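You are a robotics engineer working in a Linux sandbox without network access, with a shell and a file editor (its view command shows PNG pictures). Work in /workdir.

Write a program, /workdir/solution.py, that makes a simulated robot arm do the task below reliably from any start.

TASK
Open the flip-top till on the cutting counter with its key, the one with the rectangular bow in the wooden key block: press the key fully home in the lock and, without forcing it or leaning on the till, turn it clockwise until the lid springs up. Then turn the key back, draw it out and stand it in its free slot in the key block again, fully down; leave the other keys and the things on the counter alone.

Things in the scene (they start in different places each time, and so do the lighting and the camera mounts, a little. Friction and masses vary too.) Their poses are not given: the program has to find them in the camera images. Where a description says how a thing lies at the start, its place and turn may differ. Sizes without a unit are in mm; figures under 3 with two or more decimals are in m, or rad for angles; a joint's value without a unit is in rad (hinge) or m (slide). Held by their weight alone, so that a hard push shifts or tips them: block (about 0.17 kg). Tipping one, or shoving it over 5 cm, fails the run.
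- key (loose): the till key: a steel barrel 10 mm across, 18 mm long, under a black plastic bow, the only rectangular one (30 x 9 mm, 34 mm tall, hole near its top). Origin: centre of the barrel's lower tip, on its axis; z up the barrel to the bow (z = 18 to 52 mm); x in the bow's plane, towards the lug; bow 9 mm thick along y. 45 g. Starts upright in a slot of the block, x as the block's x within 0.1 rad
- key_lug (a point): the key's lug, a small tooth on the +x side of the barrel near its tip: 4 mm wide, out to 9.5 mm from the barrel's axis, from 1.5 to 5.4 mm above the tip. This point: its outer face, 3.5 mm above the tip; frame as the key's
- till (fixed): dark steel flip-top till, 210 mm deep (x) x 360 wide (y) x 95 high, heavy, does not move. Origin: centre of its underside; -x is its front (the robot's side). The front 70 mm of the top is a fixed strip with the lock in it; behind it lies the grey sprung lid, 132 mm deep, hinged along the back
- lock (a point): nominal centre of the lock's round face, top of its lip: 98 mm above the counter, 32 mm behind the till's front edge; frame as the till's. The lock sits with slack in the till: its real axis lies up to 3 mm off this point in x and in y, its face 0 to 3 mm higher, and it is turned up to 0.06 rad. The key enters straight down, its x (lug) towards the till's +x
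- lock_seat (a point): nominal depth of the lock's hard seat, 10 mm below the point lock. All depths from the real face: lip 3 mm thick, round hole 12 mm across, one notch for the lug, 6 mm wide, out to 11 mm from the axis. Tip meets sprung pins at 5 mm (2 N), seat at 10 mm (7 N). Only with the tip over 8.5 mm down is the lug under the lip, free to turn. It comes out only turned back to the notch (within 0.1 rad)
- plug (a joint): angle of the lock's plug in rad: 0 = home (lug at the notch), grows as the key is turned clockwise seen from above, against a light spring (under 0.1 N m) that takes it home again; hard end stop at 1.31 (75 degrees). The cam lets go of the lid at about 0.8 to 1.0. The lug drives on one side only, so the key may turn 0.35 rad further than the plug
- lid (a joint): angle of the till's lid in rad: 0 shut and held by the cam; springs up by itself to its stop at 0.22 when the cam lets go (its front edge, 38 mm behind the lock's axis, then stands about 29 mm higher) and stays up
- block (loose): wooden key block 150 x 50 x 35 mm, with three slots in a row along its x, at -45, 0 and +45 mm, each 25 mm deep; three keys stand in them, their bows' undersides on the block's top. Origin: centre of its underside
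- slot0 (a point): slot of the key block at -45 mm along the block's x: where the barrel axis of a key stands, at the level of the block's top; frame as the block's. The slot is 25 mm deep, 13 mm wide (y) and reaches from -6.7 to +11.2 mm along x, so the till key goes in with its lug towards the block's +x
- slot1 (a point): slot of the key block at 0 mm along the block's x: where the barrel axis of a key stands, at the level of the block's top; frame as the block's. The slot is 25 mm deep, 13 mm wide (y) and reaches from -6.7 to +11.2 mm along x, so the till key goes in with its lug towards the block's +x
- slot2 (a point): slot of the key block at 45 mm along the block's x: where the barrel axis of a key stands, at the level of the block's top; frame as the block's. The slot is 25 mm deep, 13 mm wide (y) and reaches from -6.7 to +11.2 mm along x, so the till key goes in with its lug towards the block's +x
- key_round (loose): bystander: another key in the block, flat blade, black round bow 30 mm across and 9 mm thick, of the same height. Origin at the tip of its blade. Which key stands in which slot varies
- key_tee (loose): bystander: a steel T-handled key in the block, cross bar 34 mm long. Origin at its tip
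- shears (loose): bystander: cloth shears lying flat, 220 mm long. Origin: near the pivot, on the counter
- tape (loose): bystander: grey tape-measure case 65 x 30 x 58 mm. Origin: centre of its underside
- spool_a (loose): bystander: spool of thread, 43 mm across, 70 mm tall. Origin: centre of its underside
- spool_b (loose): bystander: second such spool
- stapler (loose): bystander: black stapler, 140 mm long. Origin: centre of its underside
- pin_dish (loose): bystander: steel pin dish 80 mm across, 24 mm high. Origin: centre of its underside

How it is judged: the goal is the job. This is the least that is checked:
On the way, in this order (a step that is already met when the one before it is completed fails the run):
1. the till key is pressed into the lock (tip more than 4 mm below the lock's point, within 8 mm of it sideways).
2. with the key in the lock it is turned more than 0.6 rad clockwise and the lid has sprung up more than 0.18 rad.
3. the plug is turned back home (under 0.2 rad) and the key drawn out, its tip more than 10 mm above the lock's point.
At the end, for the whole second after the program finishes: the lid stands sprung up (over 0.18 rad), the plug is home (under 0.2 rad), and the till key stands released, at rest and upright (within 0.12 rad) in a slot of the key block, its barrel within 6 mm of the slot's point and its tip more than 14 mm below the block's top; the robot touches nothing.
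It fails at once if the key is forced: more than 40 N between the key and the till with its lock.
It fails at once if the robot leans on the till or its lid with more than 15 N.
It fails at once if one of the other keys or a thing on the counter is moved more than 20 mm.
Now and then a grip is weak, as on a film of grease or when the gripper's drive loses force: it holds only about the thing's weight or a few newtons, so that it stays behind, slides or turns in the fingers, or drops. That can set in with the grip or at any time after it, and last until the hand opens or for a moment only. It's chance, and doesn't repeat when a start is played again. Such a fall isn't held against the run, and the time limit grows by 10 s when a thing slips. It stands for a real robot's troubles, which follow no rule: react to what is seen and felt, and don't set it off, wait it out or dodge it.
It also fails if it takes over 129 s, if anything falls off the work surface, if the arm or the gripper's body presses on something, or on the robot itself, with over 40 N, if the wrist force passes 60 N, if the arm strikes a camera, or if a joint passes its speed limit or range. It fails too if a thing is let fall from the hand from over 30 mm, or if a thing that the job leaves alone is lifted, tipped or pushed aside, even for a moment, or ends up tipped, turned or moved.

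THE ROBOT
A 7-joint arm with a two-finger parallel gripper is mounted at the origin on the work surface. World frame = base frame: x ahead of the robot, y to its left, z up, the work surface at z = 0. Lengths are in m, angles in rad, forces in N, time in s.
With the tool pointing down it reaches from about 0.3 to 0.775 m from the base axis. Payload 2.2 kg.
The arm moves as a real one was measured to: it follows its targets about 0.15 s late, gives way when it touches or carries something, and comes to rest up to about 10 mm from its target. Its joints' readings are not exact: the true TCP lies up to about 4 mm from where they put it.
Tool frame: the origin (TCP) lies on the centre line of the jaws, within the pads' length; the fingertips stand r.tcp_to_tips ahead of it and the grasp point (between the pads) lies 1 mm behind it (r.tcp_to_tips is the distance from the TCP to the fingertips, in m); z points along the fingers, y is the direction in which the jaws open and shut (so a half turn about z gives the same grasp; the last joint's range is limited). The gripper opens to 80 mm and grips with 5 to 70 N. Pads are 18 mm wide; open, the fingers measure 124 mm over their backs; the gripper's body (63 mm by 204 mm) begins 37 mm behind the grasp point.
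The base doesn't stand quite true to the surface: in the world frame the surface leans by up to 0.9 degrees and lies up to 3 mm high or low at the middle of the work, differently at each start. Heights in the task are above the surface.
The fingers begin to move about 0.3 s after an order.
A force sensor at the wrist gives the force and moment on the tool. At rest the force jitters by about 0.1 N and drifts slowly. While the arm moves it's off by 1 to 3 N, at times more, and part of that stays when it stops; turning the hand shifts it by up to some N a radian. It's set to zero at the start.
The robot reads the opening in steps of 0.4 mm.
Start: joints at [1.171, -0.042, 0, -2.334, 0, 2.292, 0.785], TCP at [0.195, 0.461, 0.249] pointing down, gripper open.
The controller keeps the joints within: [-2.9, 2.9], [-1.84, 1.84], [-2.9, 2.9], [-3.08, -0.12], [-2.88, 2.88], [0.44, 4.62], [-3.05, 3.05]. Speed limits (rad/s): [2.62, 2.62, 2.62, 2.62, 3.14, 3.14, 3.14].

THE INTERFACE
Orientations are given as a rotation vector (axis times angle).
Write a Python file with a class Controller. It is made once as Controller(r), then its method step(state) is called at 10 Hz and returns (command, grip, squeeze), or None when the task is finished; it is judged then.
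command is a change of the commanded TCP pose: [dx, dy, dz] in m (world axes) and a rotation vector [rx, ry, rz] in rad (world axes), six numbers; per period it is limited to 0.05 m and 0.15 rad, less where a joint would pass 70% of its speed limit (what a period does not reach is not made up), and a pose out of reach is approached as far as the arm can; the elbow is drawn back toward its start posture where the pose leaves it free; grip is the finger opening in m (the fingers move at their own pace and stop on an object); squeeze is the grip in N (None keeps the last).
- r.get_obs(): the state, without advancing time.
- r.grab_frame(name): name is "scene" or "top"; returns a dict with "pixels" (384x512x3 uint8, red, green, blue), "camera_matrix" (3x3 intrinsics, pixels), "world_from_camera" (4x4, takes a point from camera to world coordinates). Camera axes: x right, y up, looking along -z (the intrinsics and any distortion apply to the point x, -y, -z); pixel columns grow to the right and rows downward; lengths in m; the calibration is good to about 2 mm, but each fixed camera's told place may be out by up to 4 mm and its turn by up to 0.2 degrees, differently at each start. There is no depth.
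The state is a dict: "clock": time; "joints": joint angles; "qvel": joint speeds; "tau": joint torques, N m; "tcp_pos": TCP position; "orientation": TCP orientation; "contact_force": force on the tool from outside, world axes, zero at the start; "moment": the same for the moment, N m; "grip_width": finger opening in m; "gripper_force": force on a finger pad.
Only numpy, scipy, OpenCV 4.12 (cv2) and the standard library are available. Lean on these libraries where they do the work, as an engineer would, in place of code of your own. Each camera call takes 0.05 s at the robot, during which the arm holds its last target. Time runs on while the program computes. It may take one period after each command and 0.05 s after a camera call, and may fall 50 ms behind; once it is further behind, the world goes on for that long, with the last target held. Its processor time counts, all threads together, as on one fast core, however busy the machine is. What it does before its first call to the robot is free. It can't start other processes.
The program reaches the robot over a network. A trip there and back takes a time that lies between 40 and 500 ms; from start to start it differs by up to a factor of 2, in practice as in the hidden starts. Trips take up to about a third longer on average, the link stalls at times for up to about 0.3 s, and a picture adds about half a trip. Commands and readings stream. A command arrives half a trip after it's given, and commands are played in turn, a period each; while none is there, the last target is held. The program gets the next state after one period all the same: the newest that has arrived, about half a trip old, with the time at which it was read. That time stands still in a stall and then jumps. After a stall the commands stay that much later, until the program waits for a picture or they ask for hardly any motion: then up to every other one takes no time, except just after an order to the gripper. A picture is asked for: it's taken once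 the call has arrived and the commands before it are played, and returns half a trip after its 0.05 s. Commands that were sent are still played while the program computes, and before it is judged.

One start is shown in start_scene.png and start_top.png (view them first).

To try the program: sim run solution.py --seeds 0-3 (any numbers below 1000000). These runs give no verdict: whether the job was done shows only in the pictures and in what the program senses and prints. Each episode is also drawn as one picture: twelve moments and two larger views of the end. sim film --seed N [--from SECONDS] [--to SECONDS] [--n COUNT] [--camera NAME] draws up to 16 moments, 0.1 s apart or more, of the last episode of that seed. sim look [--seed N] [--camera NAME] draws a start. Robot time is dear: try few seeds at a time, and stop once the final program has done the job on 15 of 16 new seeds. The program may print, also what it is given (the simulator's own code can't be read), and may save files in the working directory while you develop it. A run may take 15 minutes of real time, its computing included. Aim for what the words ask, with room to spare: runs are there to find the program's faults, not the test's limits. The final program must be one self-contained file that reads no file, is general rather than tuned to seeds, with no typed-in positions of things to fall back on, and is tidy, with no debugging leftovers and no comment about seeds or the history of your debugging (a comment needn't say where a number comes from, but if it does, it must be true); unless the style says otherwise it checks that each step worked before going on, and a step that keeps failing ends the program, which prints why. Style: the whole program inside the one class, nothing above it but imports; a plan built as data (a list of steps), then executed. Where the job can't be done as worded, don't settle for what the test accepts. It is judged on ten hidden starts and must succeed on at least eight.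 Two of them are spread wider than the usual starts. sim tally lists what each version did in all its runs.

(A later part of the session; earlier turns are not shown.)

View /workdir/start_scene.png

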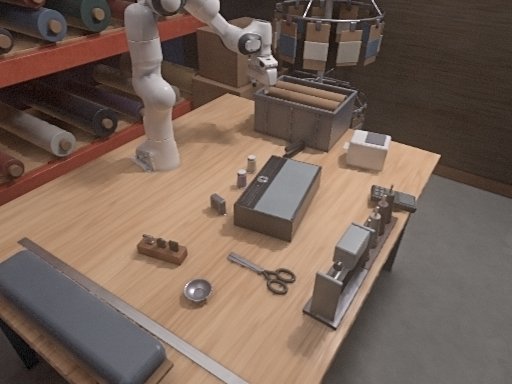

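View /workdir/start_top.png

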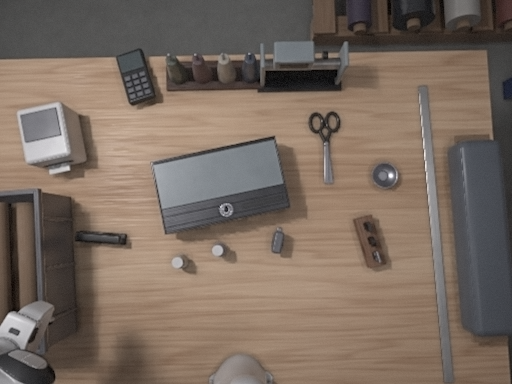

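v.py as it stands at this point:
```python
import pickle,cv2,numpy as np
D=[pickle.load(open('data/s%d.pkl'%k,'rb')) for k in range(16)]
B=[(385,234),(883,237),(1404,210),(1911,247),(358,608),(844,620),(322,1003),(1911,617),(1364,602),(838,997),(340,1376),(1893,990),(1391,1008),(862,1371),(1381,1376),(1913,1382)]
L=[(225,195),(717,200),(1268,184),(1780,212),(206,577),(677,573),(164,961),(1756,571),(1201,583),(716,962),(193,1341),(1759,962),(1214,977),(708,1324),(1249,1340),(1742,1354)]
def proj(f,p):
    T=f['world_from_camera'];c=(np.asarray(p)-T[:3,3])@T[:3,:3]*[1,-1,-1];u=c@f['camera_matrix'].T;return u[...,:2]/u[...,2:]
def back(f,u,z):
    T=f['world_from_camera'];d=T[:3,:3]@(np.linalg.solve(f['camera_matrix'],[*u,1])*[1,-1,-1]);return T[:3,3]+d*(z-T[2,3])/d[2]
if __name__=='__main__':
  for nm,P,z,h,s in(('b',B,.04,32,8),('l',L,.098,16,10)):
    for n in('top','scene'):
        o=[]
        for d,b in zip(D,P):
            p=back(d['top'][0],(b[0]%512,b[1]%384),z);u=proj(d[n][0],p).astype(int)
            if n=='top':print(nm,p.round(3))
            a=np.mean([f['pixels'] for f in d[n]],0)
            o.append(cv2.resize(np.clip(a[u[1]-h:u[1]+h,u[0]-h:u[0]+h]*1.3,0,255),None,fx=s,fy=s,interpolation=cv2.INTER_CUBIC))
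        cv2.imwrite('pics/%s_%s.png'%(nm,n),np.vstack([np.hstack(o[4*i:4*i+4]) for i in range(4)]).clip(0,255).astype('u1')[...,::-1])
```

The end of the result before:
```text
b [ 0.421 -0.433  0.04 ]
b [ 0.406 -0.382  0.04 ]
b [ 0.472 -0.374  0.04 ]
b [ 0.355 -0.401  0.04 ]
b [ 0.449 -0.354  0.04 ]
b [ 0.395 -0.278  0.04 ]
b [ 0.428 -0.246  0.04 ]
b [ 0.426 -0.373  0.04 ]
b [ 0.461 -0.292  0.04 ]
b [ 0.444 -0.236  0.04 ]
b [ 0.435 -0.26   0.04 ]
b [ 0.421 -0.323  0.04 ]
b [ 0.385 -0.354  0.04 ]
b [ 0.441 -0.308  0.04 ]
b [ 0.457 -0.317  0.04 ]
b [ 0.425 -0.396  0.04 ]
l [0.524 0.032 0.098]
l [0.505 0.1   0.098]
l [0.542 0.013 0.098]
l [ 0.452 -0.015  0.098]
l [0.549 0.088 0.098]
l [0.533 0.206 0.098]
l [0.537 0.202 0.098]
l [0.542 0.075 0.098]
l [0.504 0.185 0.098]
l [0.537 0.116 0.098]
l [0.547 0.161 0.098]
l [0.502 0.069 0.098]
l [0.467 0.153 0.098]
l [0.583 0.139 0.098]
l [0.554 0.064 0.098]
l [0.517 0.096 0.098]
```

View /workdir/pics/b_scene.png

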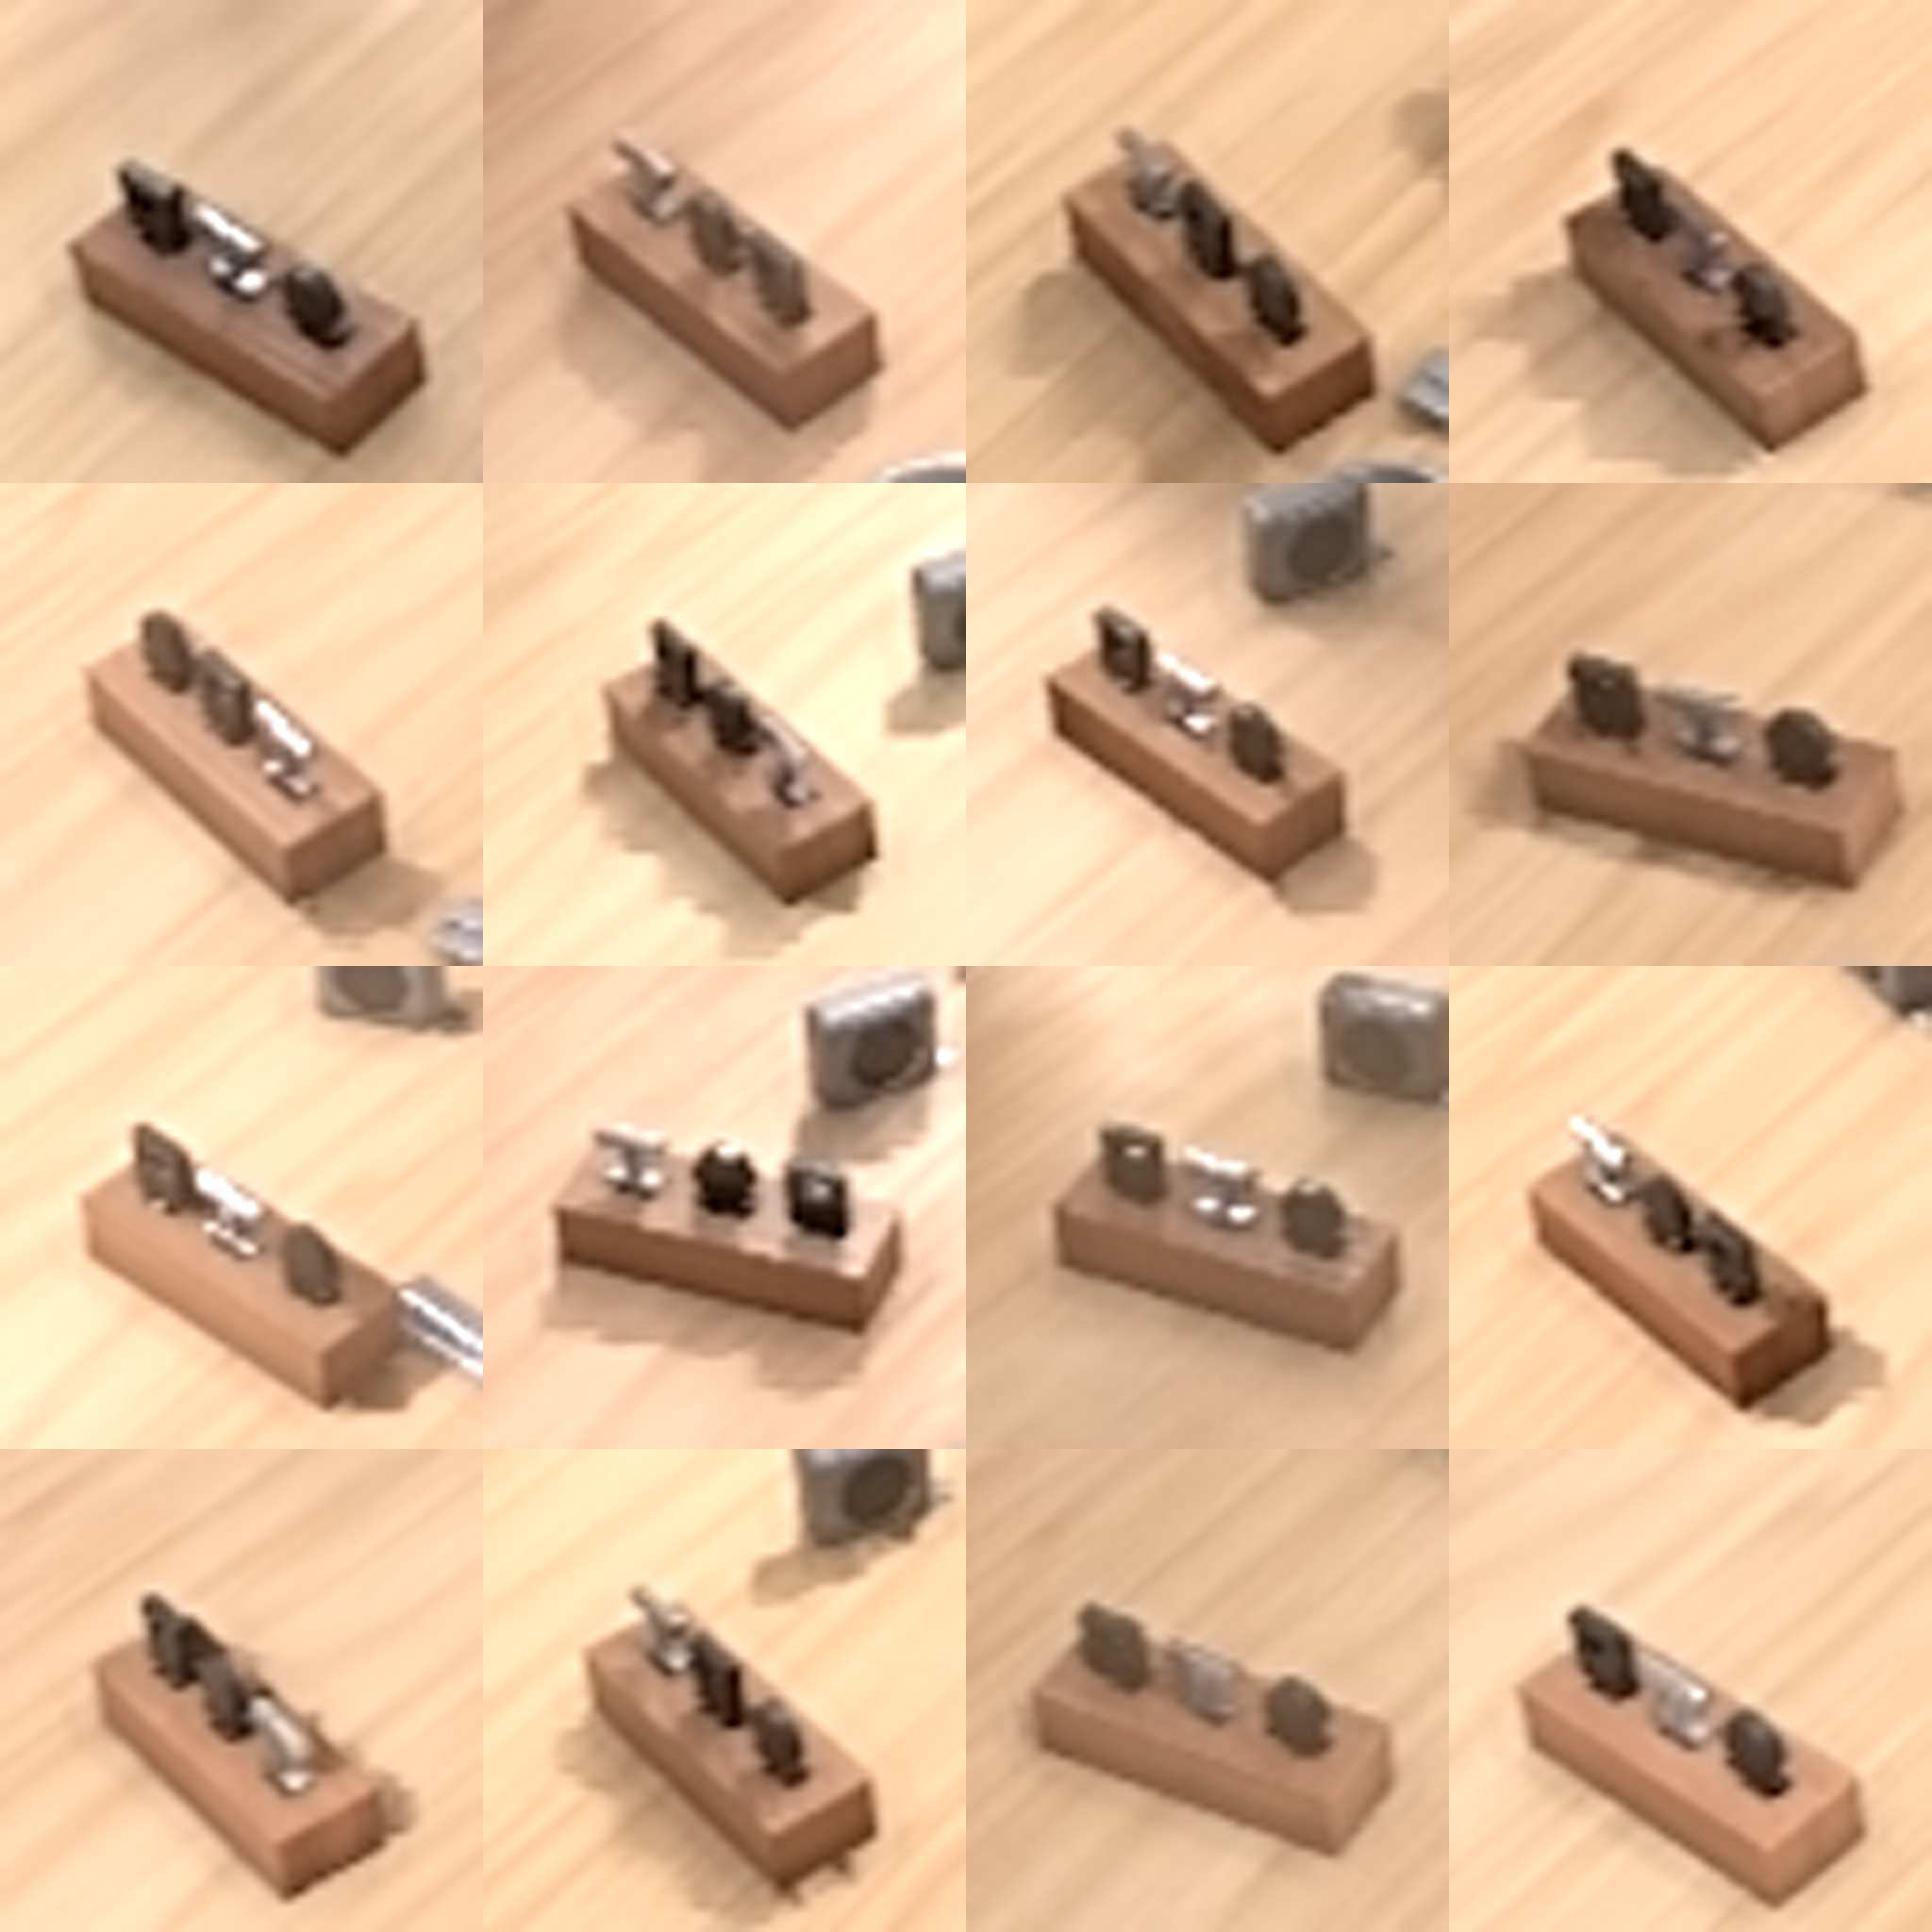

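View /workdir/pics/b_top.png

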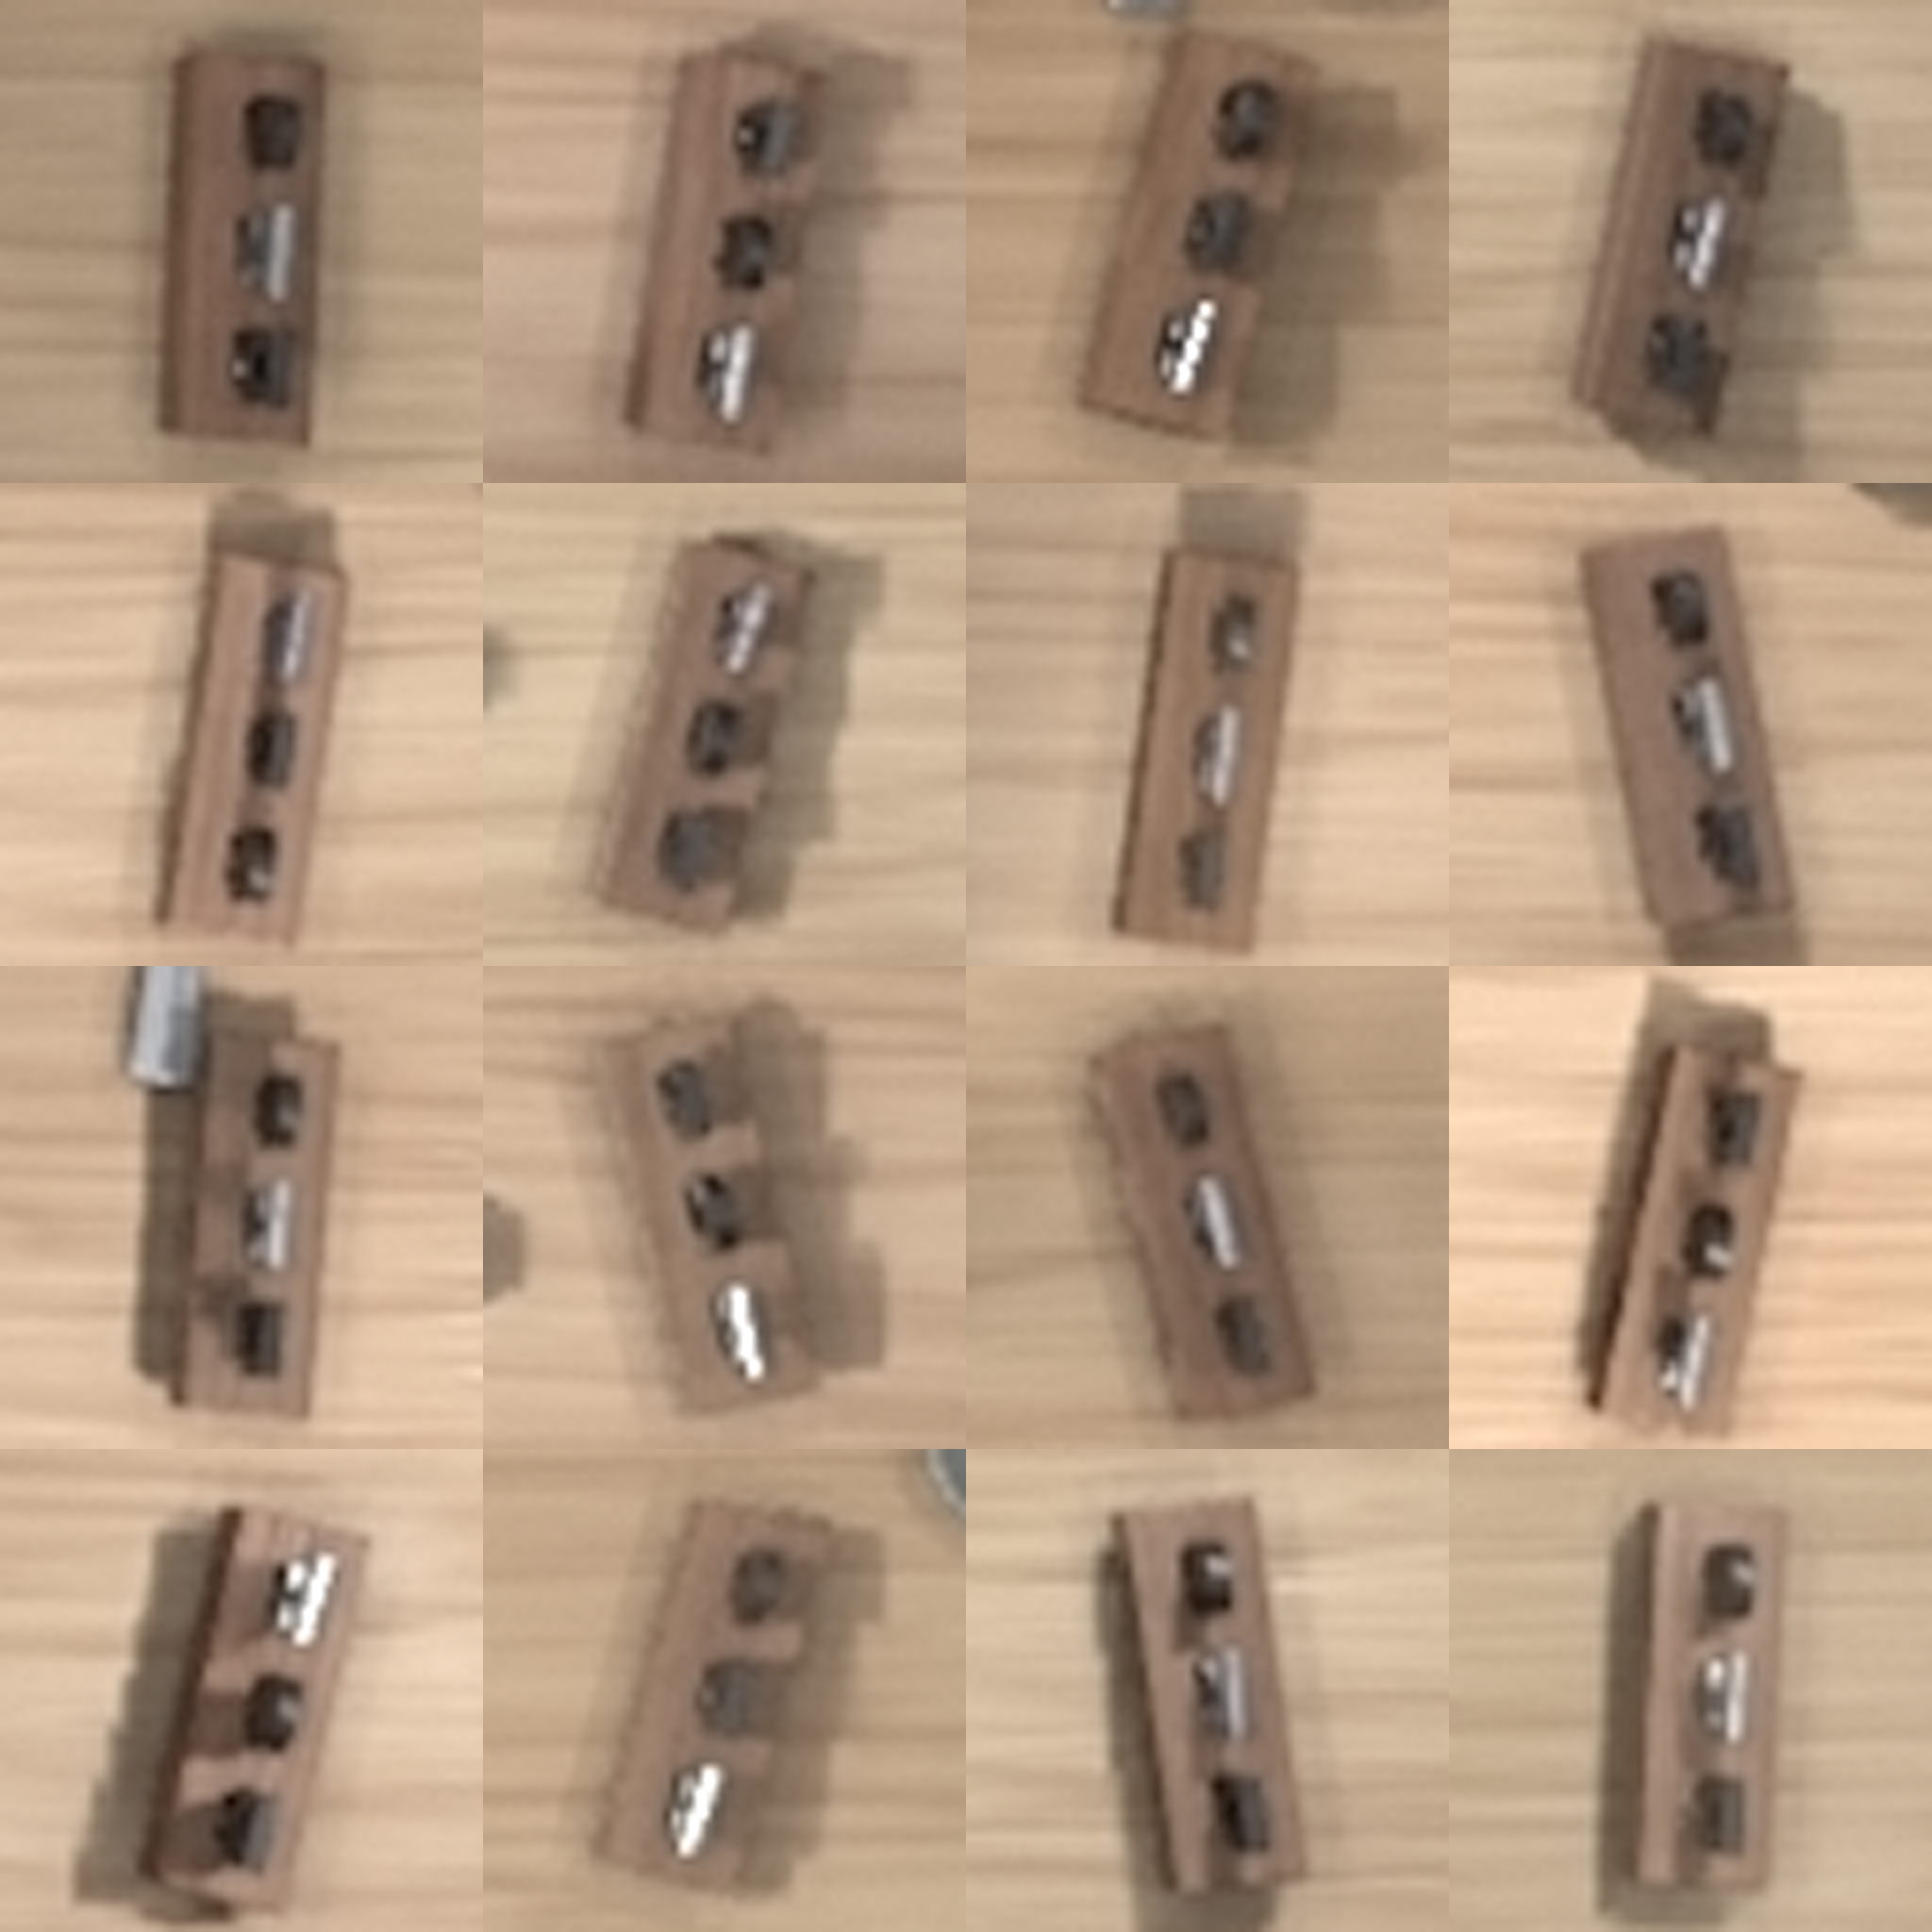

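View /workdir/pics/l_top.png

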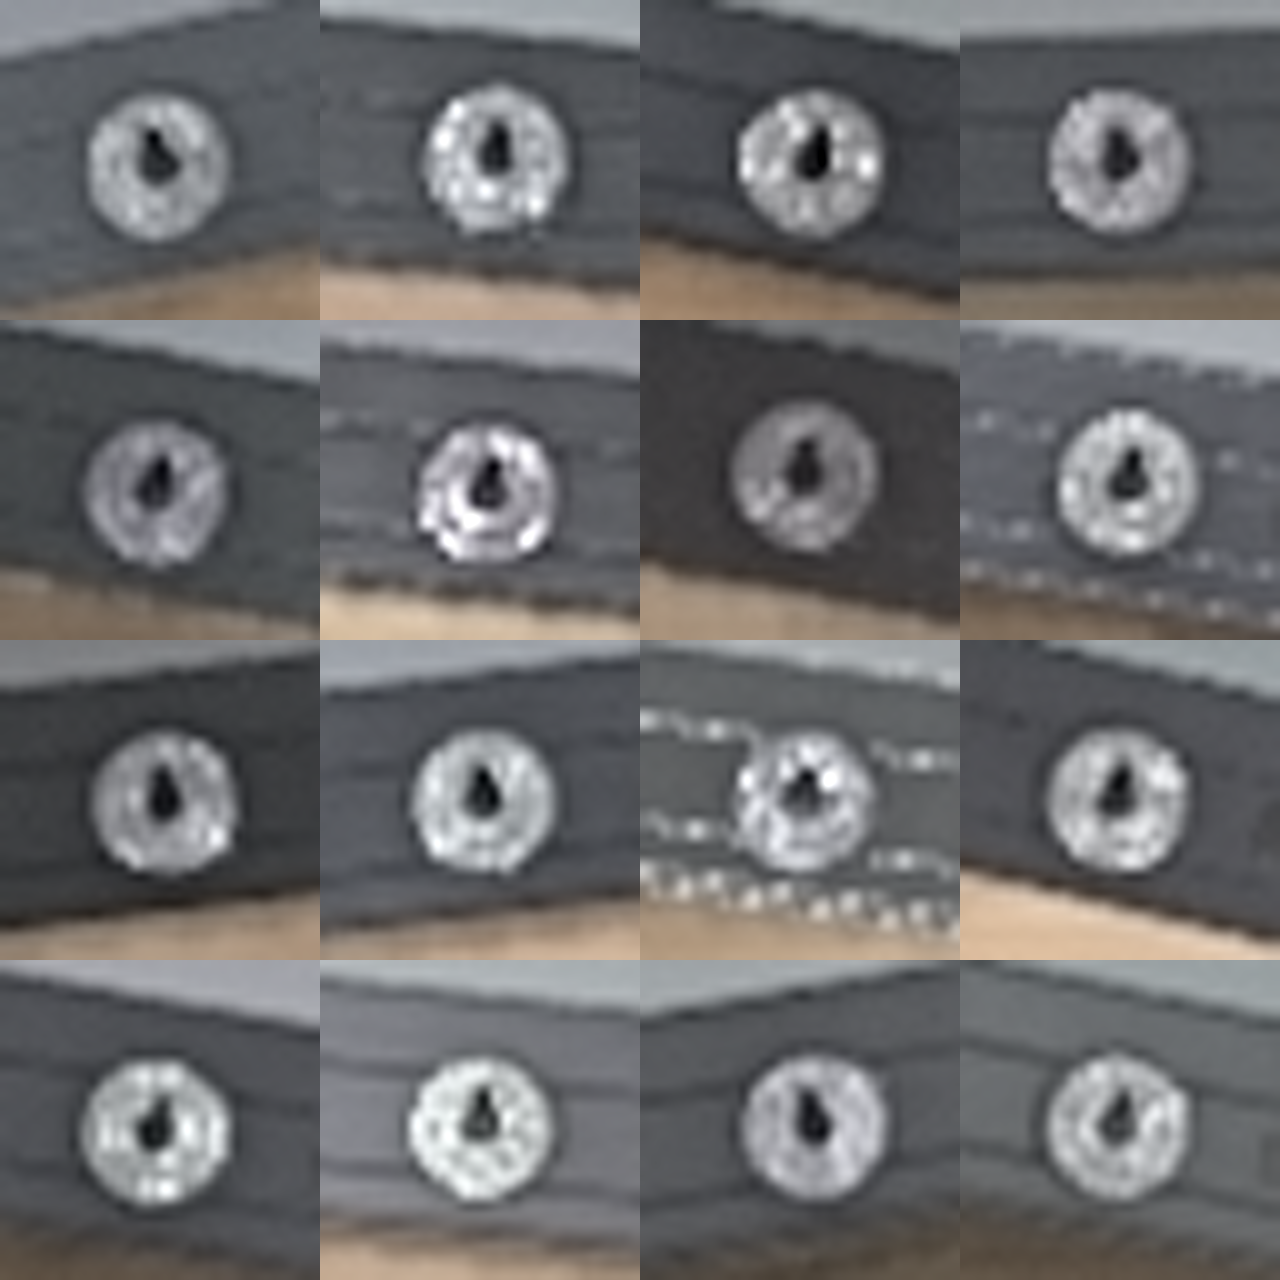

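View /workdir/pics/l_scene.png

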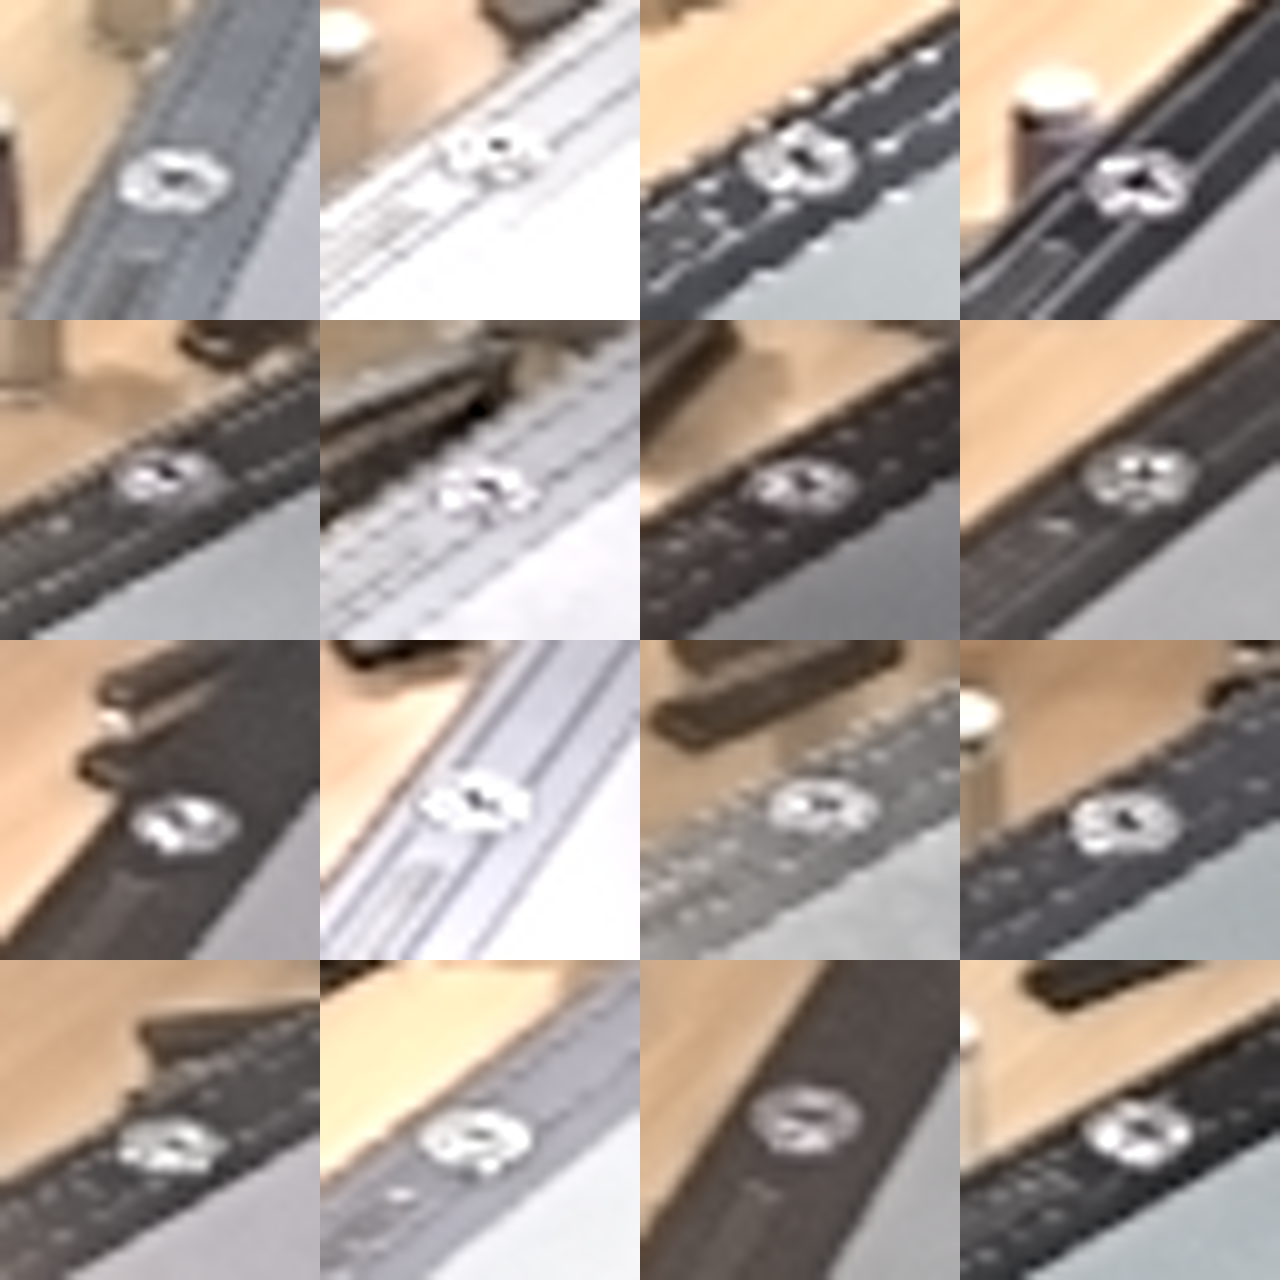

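```bash
cd /workdir; cat > v2.py <<'E'
from v import *
rows=[]
for k in (0,1,2,5,8,9,12,13):
    d=D[k];b=B[k];o=[]
    for n in('top','scene'):
        p=back(d['top'][0],(b[0]%512,b[1]%384),.04);u=proj(d[n][0],p).astype(int);h=32
        a=np.mean([f['pixels'] for f in d[n][:2]],0)[u[1]-h:u[1]+h,u[0]-h:u[0]+h]
        l=np.log(a+4)
        red=l[...,0]-l[...,1]-.8*(l[...,1]-l[...,2])
        for f in (a,red*900+60,(l[...,0]-l[...,2])*300,(a[...,0]-a[...,2])*3):
            if f.ndim==2:f=np.dstack([f]*3)
            o.append(cv2.resize(f.clip(0,255).astype('u1'),None,fx=3.5,fy=3.5,interpolation=cv2.INTER_NEAREST))
    rows.append(np.hstack(o))
cv2.imwrite('pics/f.png',np.vstack(rows)[...,::-1])
E
python3 v2.py
```

View /workdir/pics/f.png

View /workdir/pics/look_1.png

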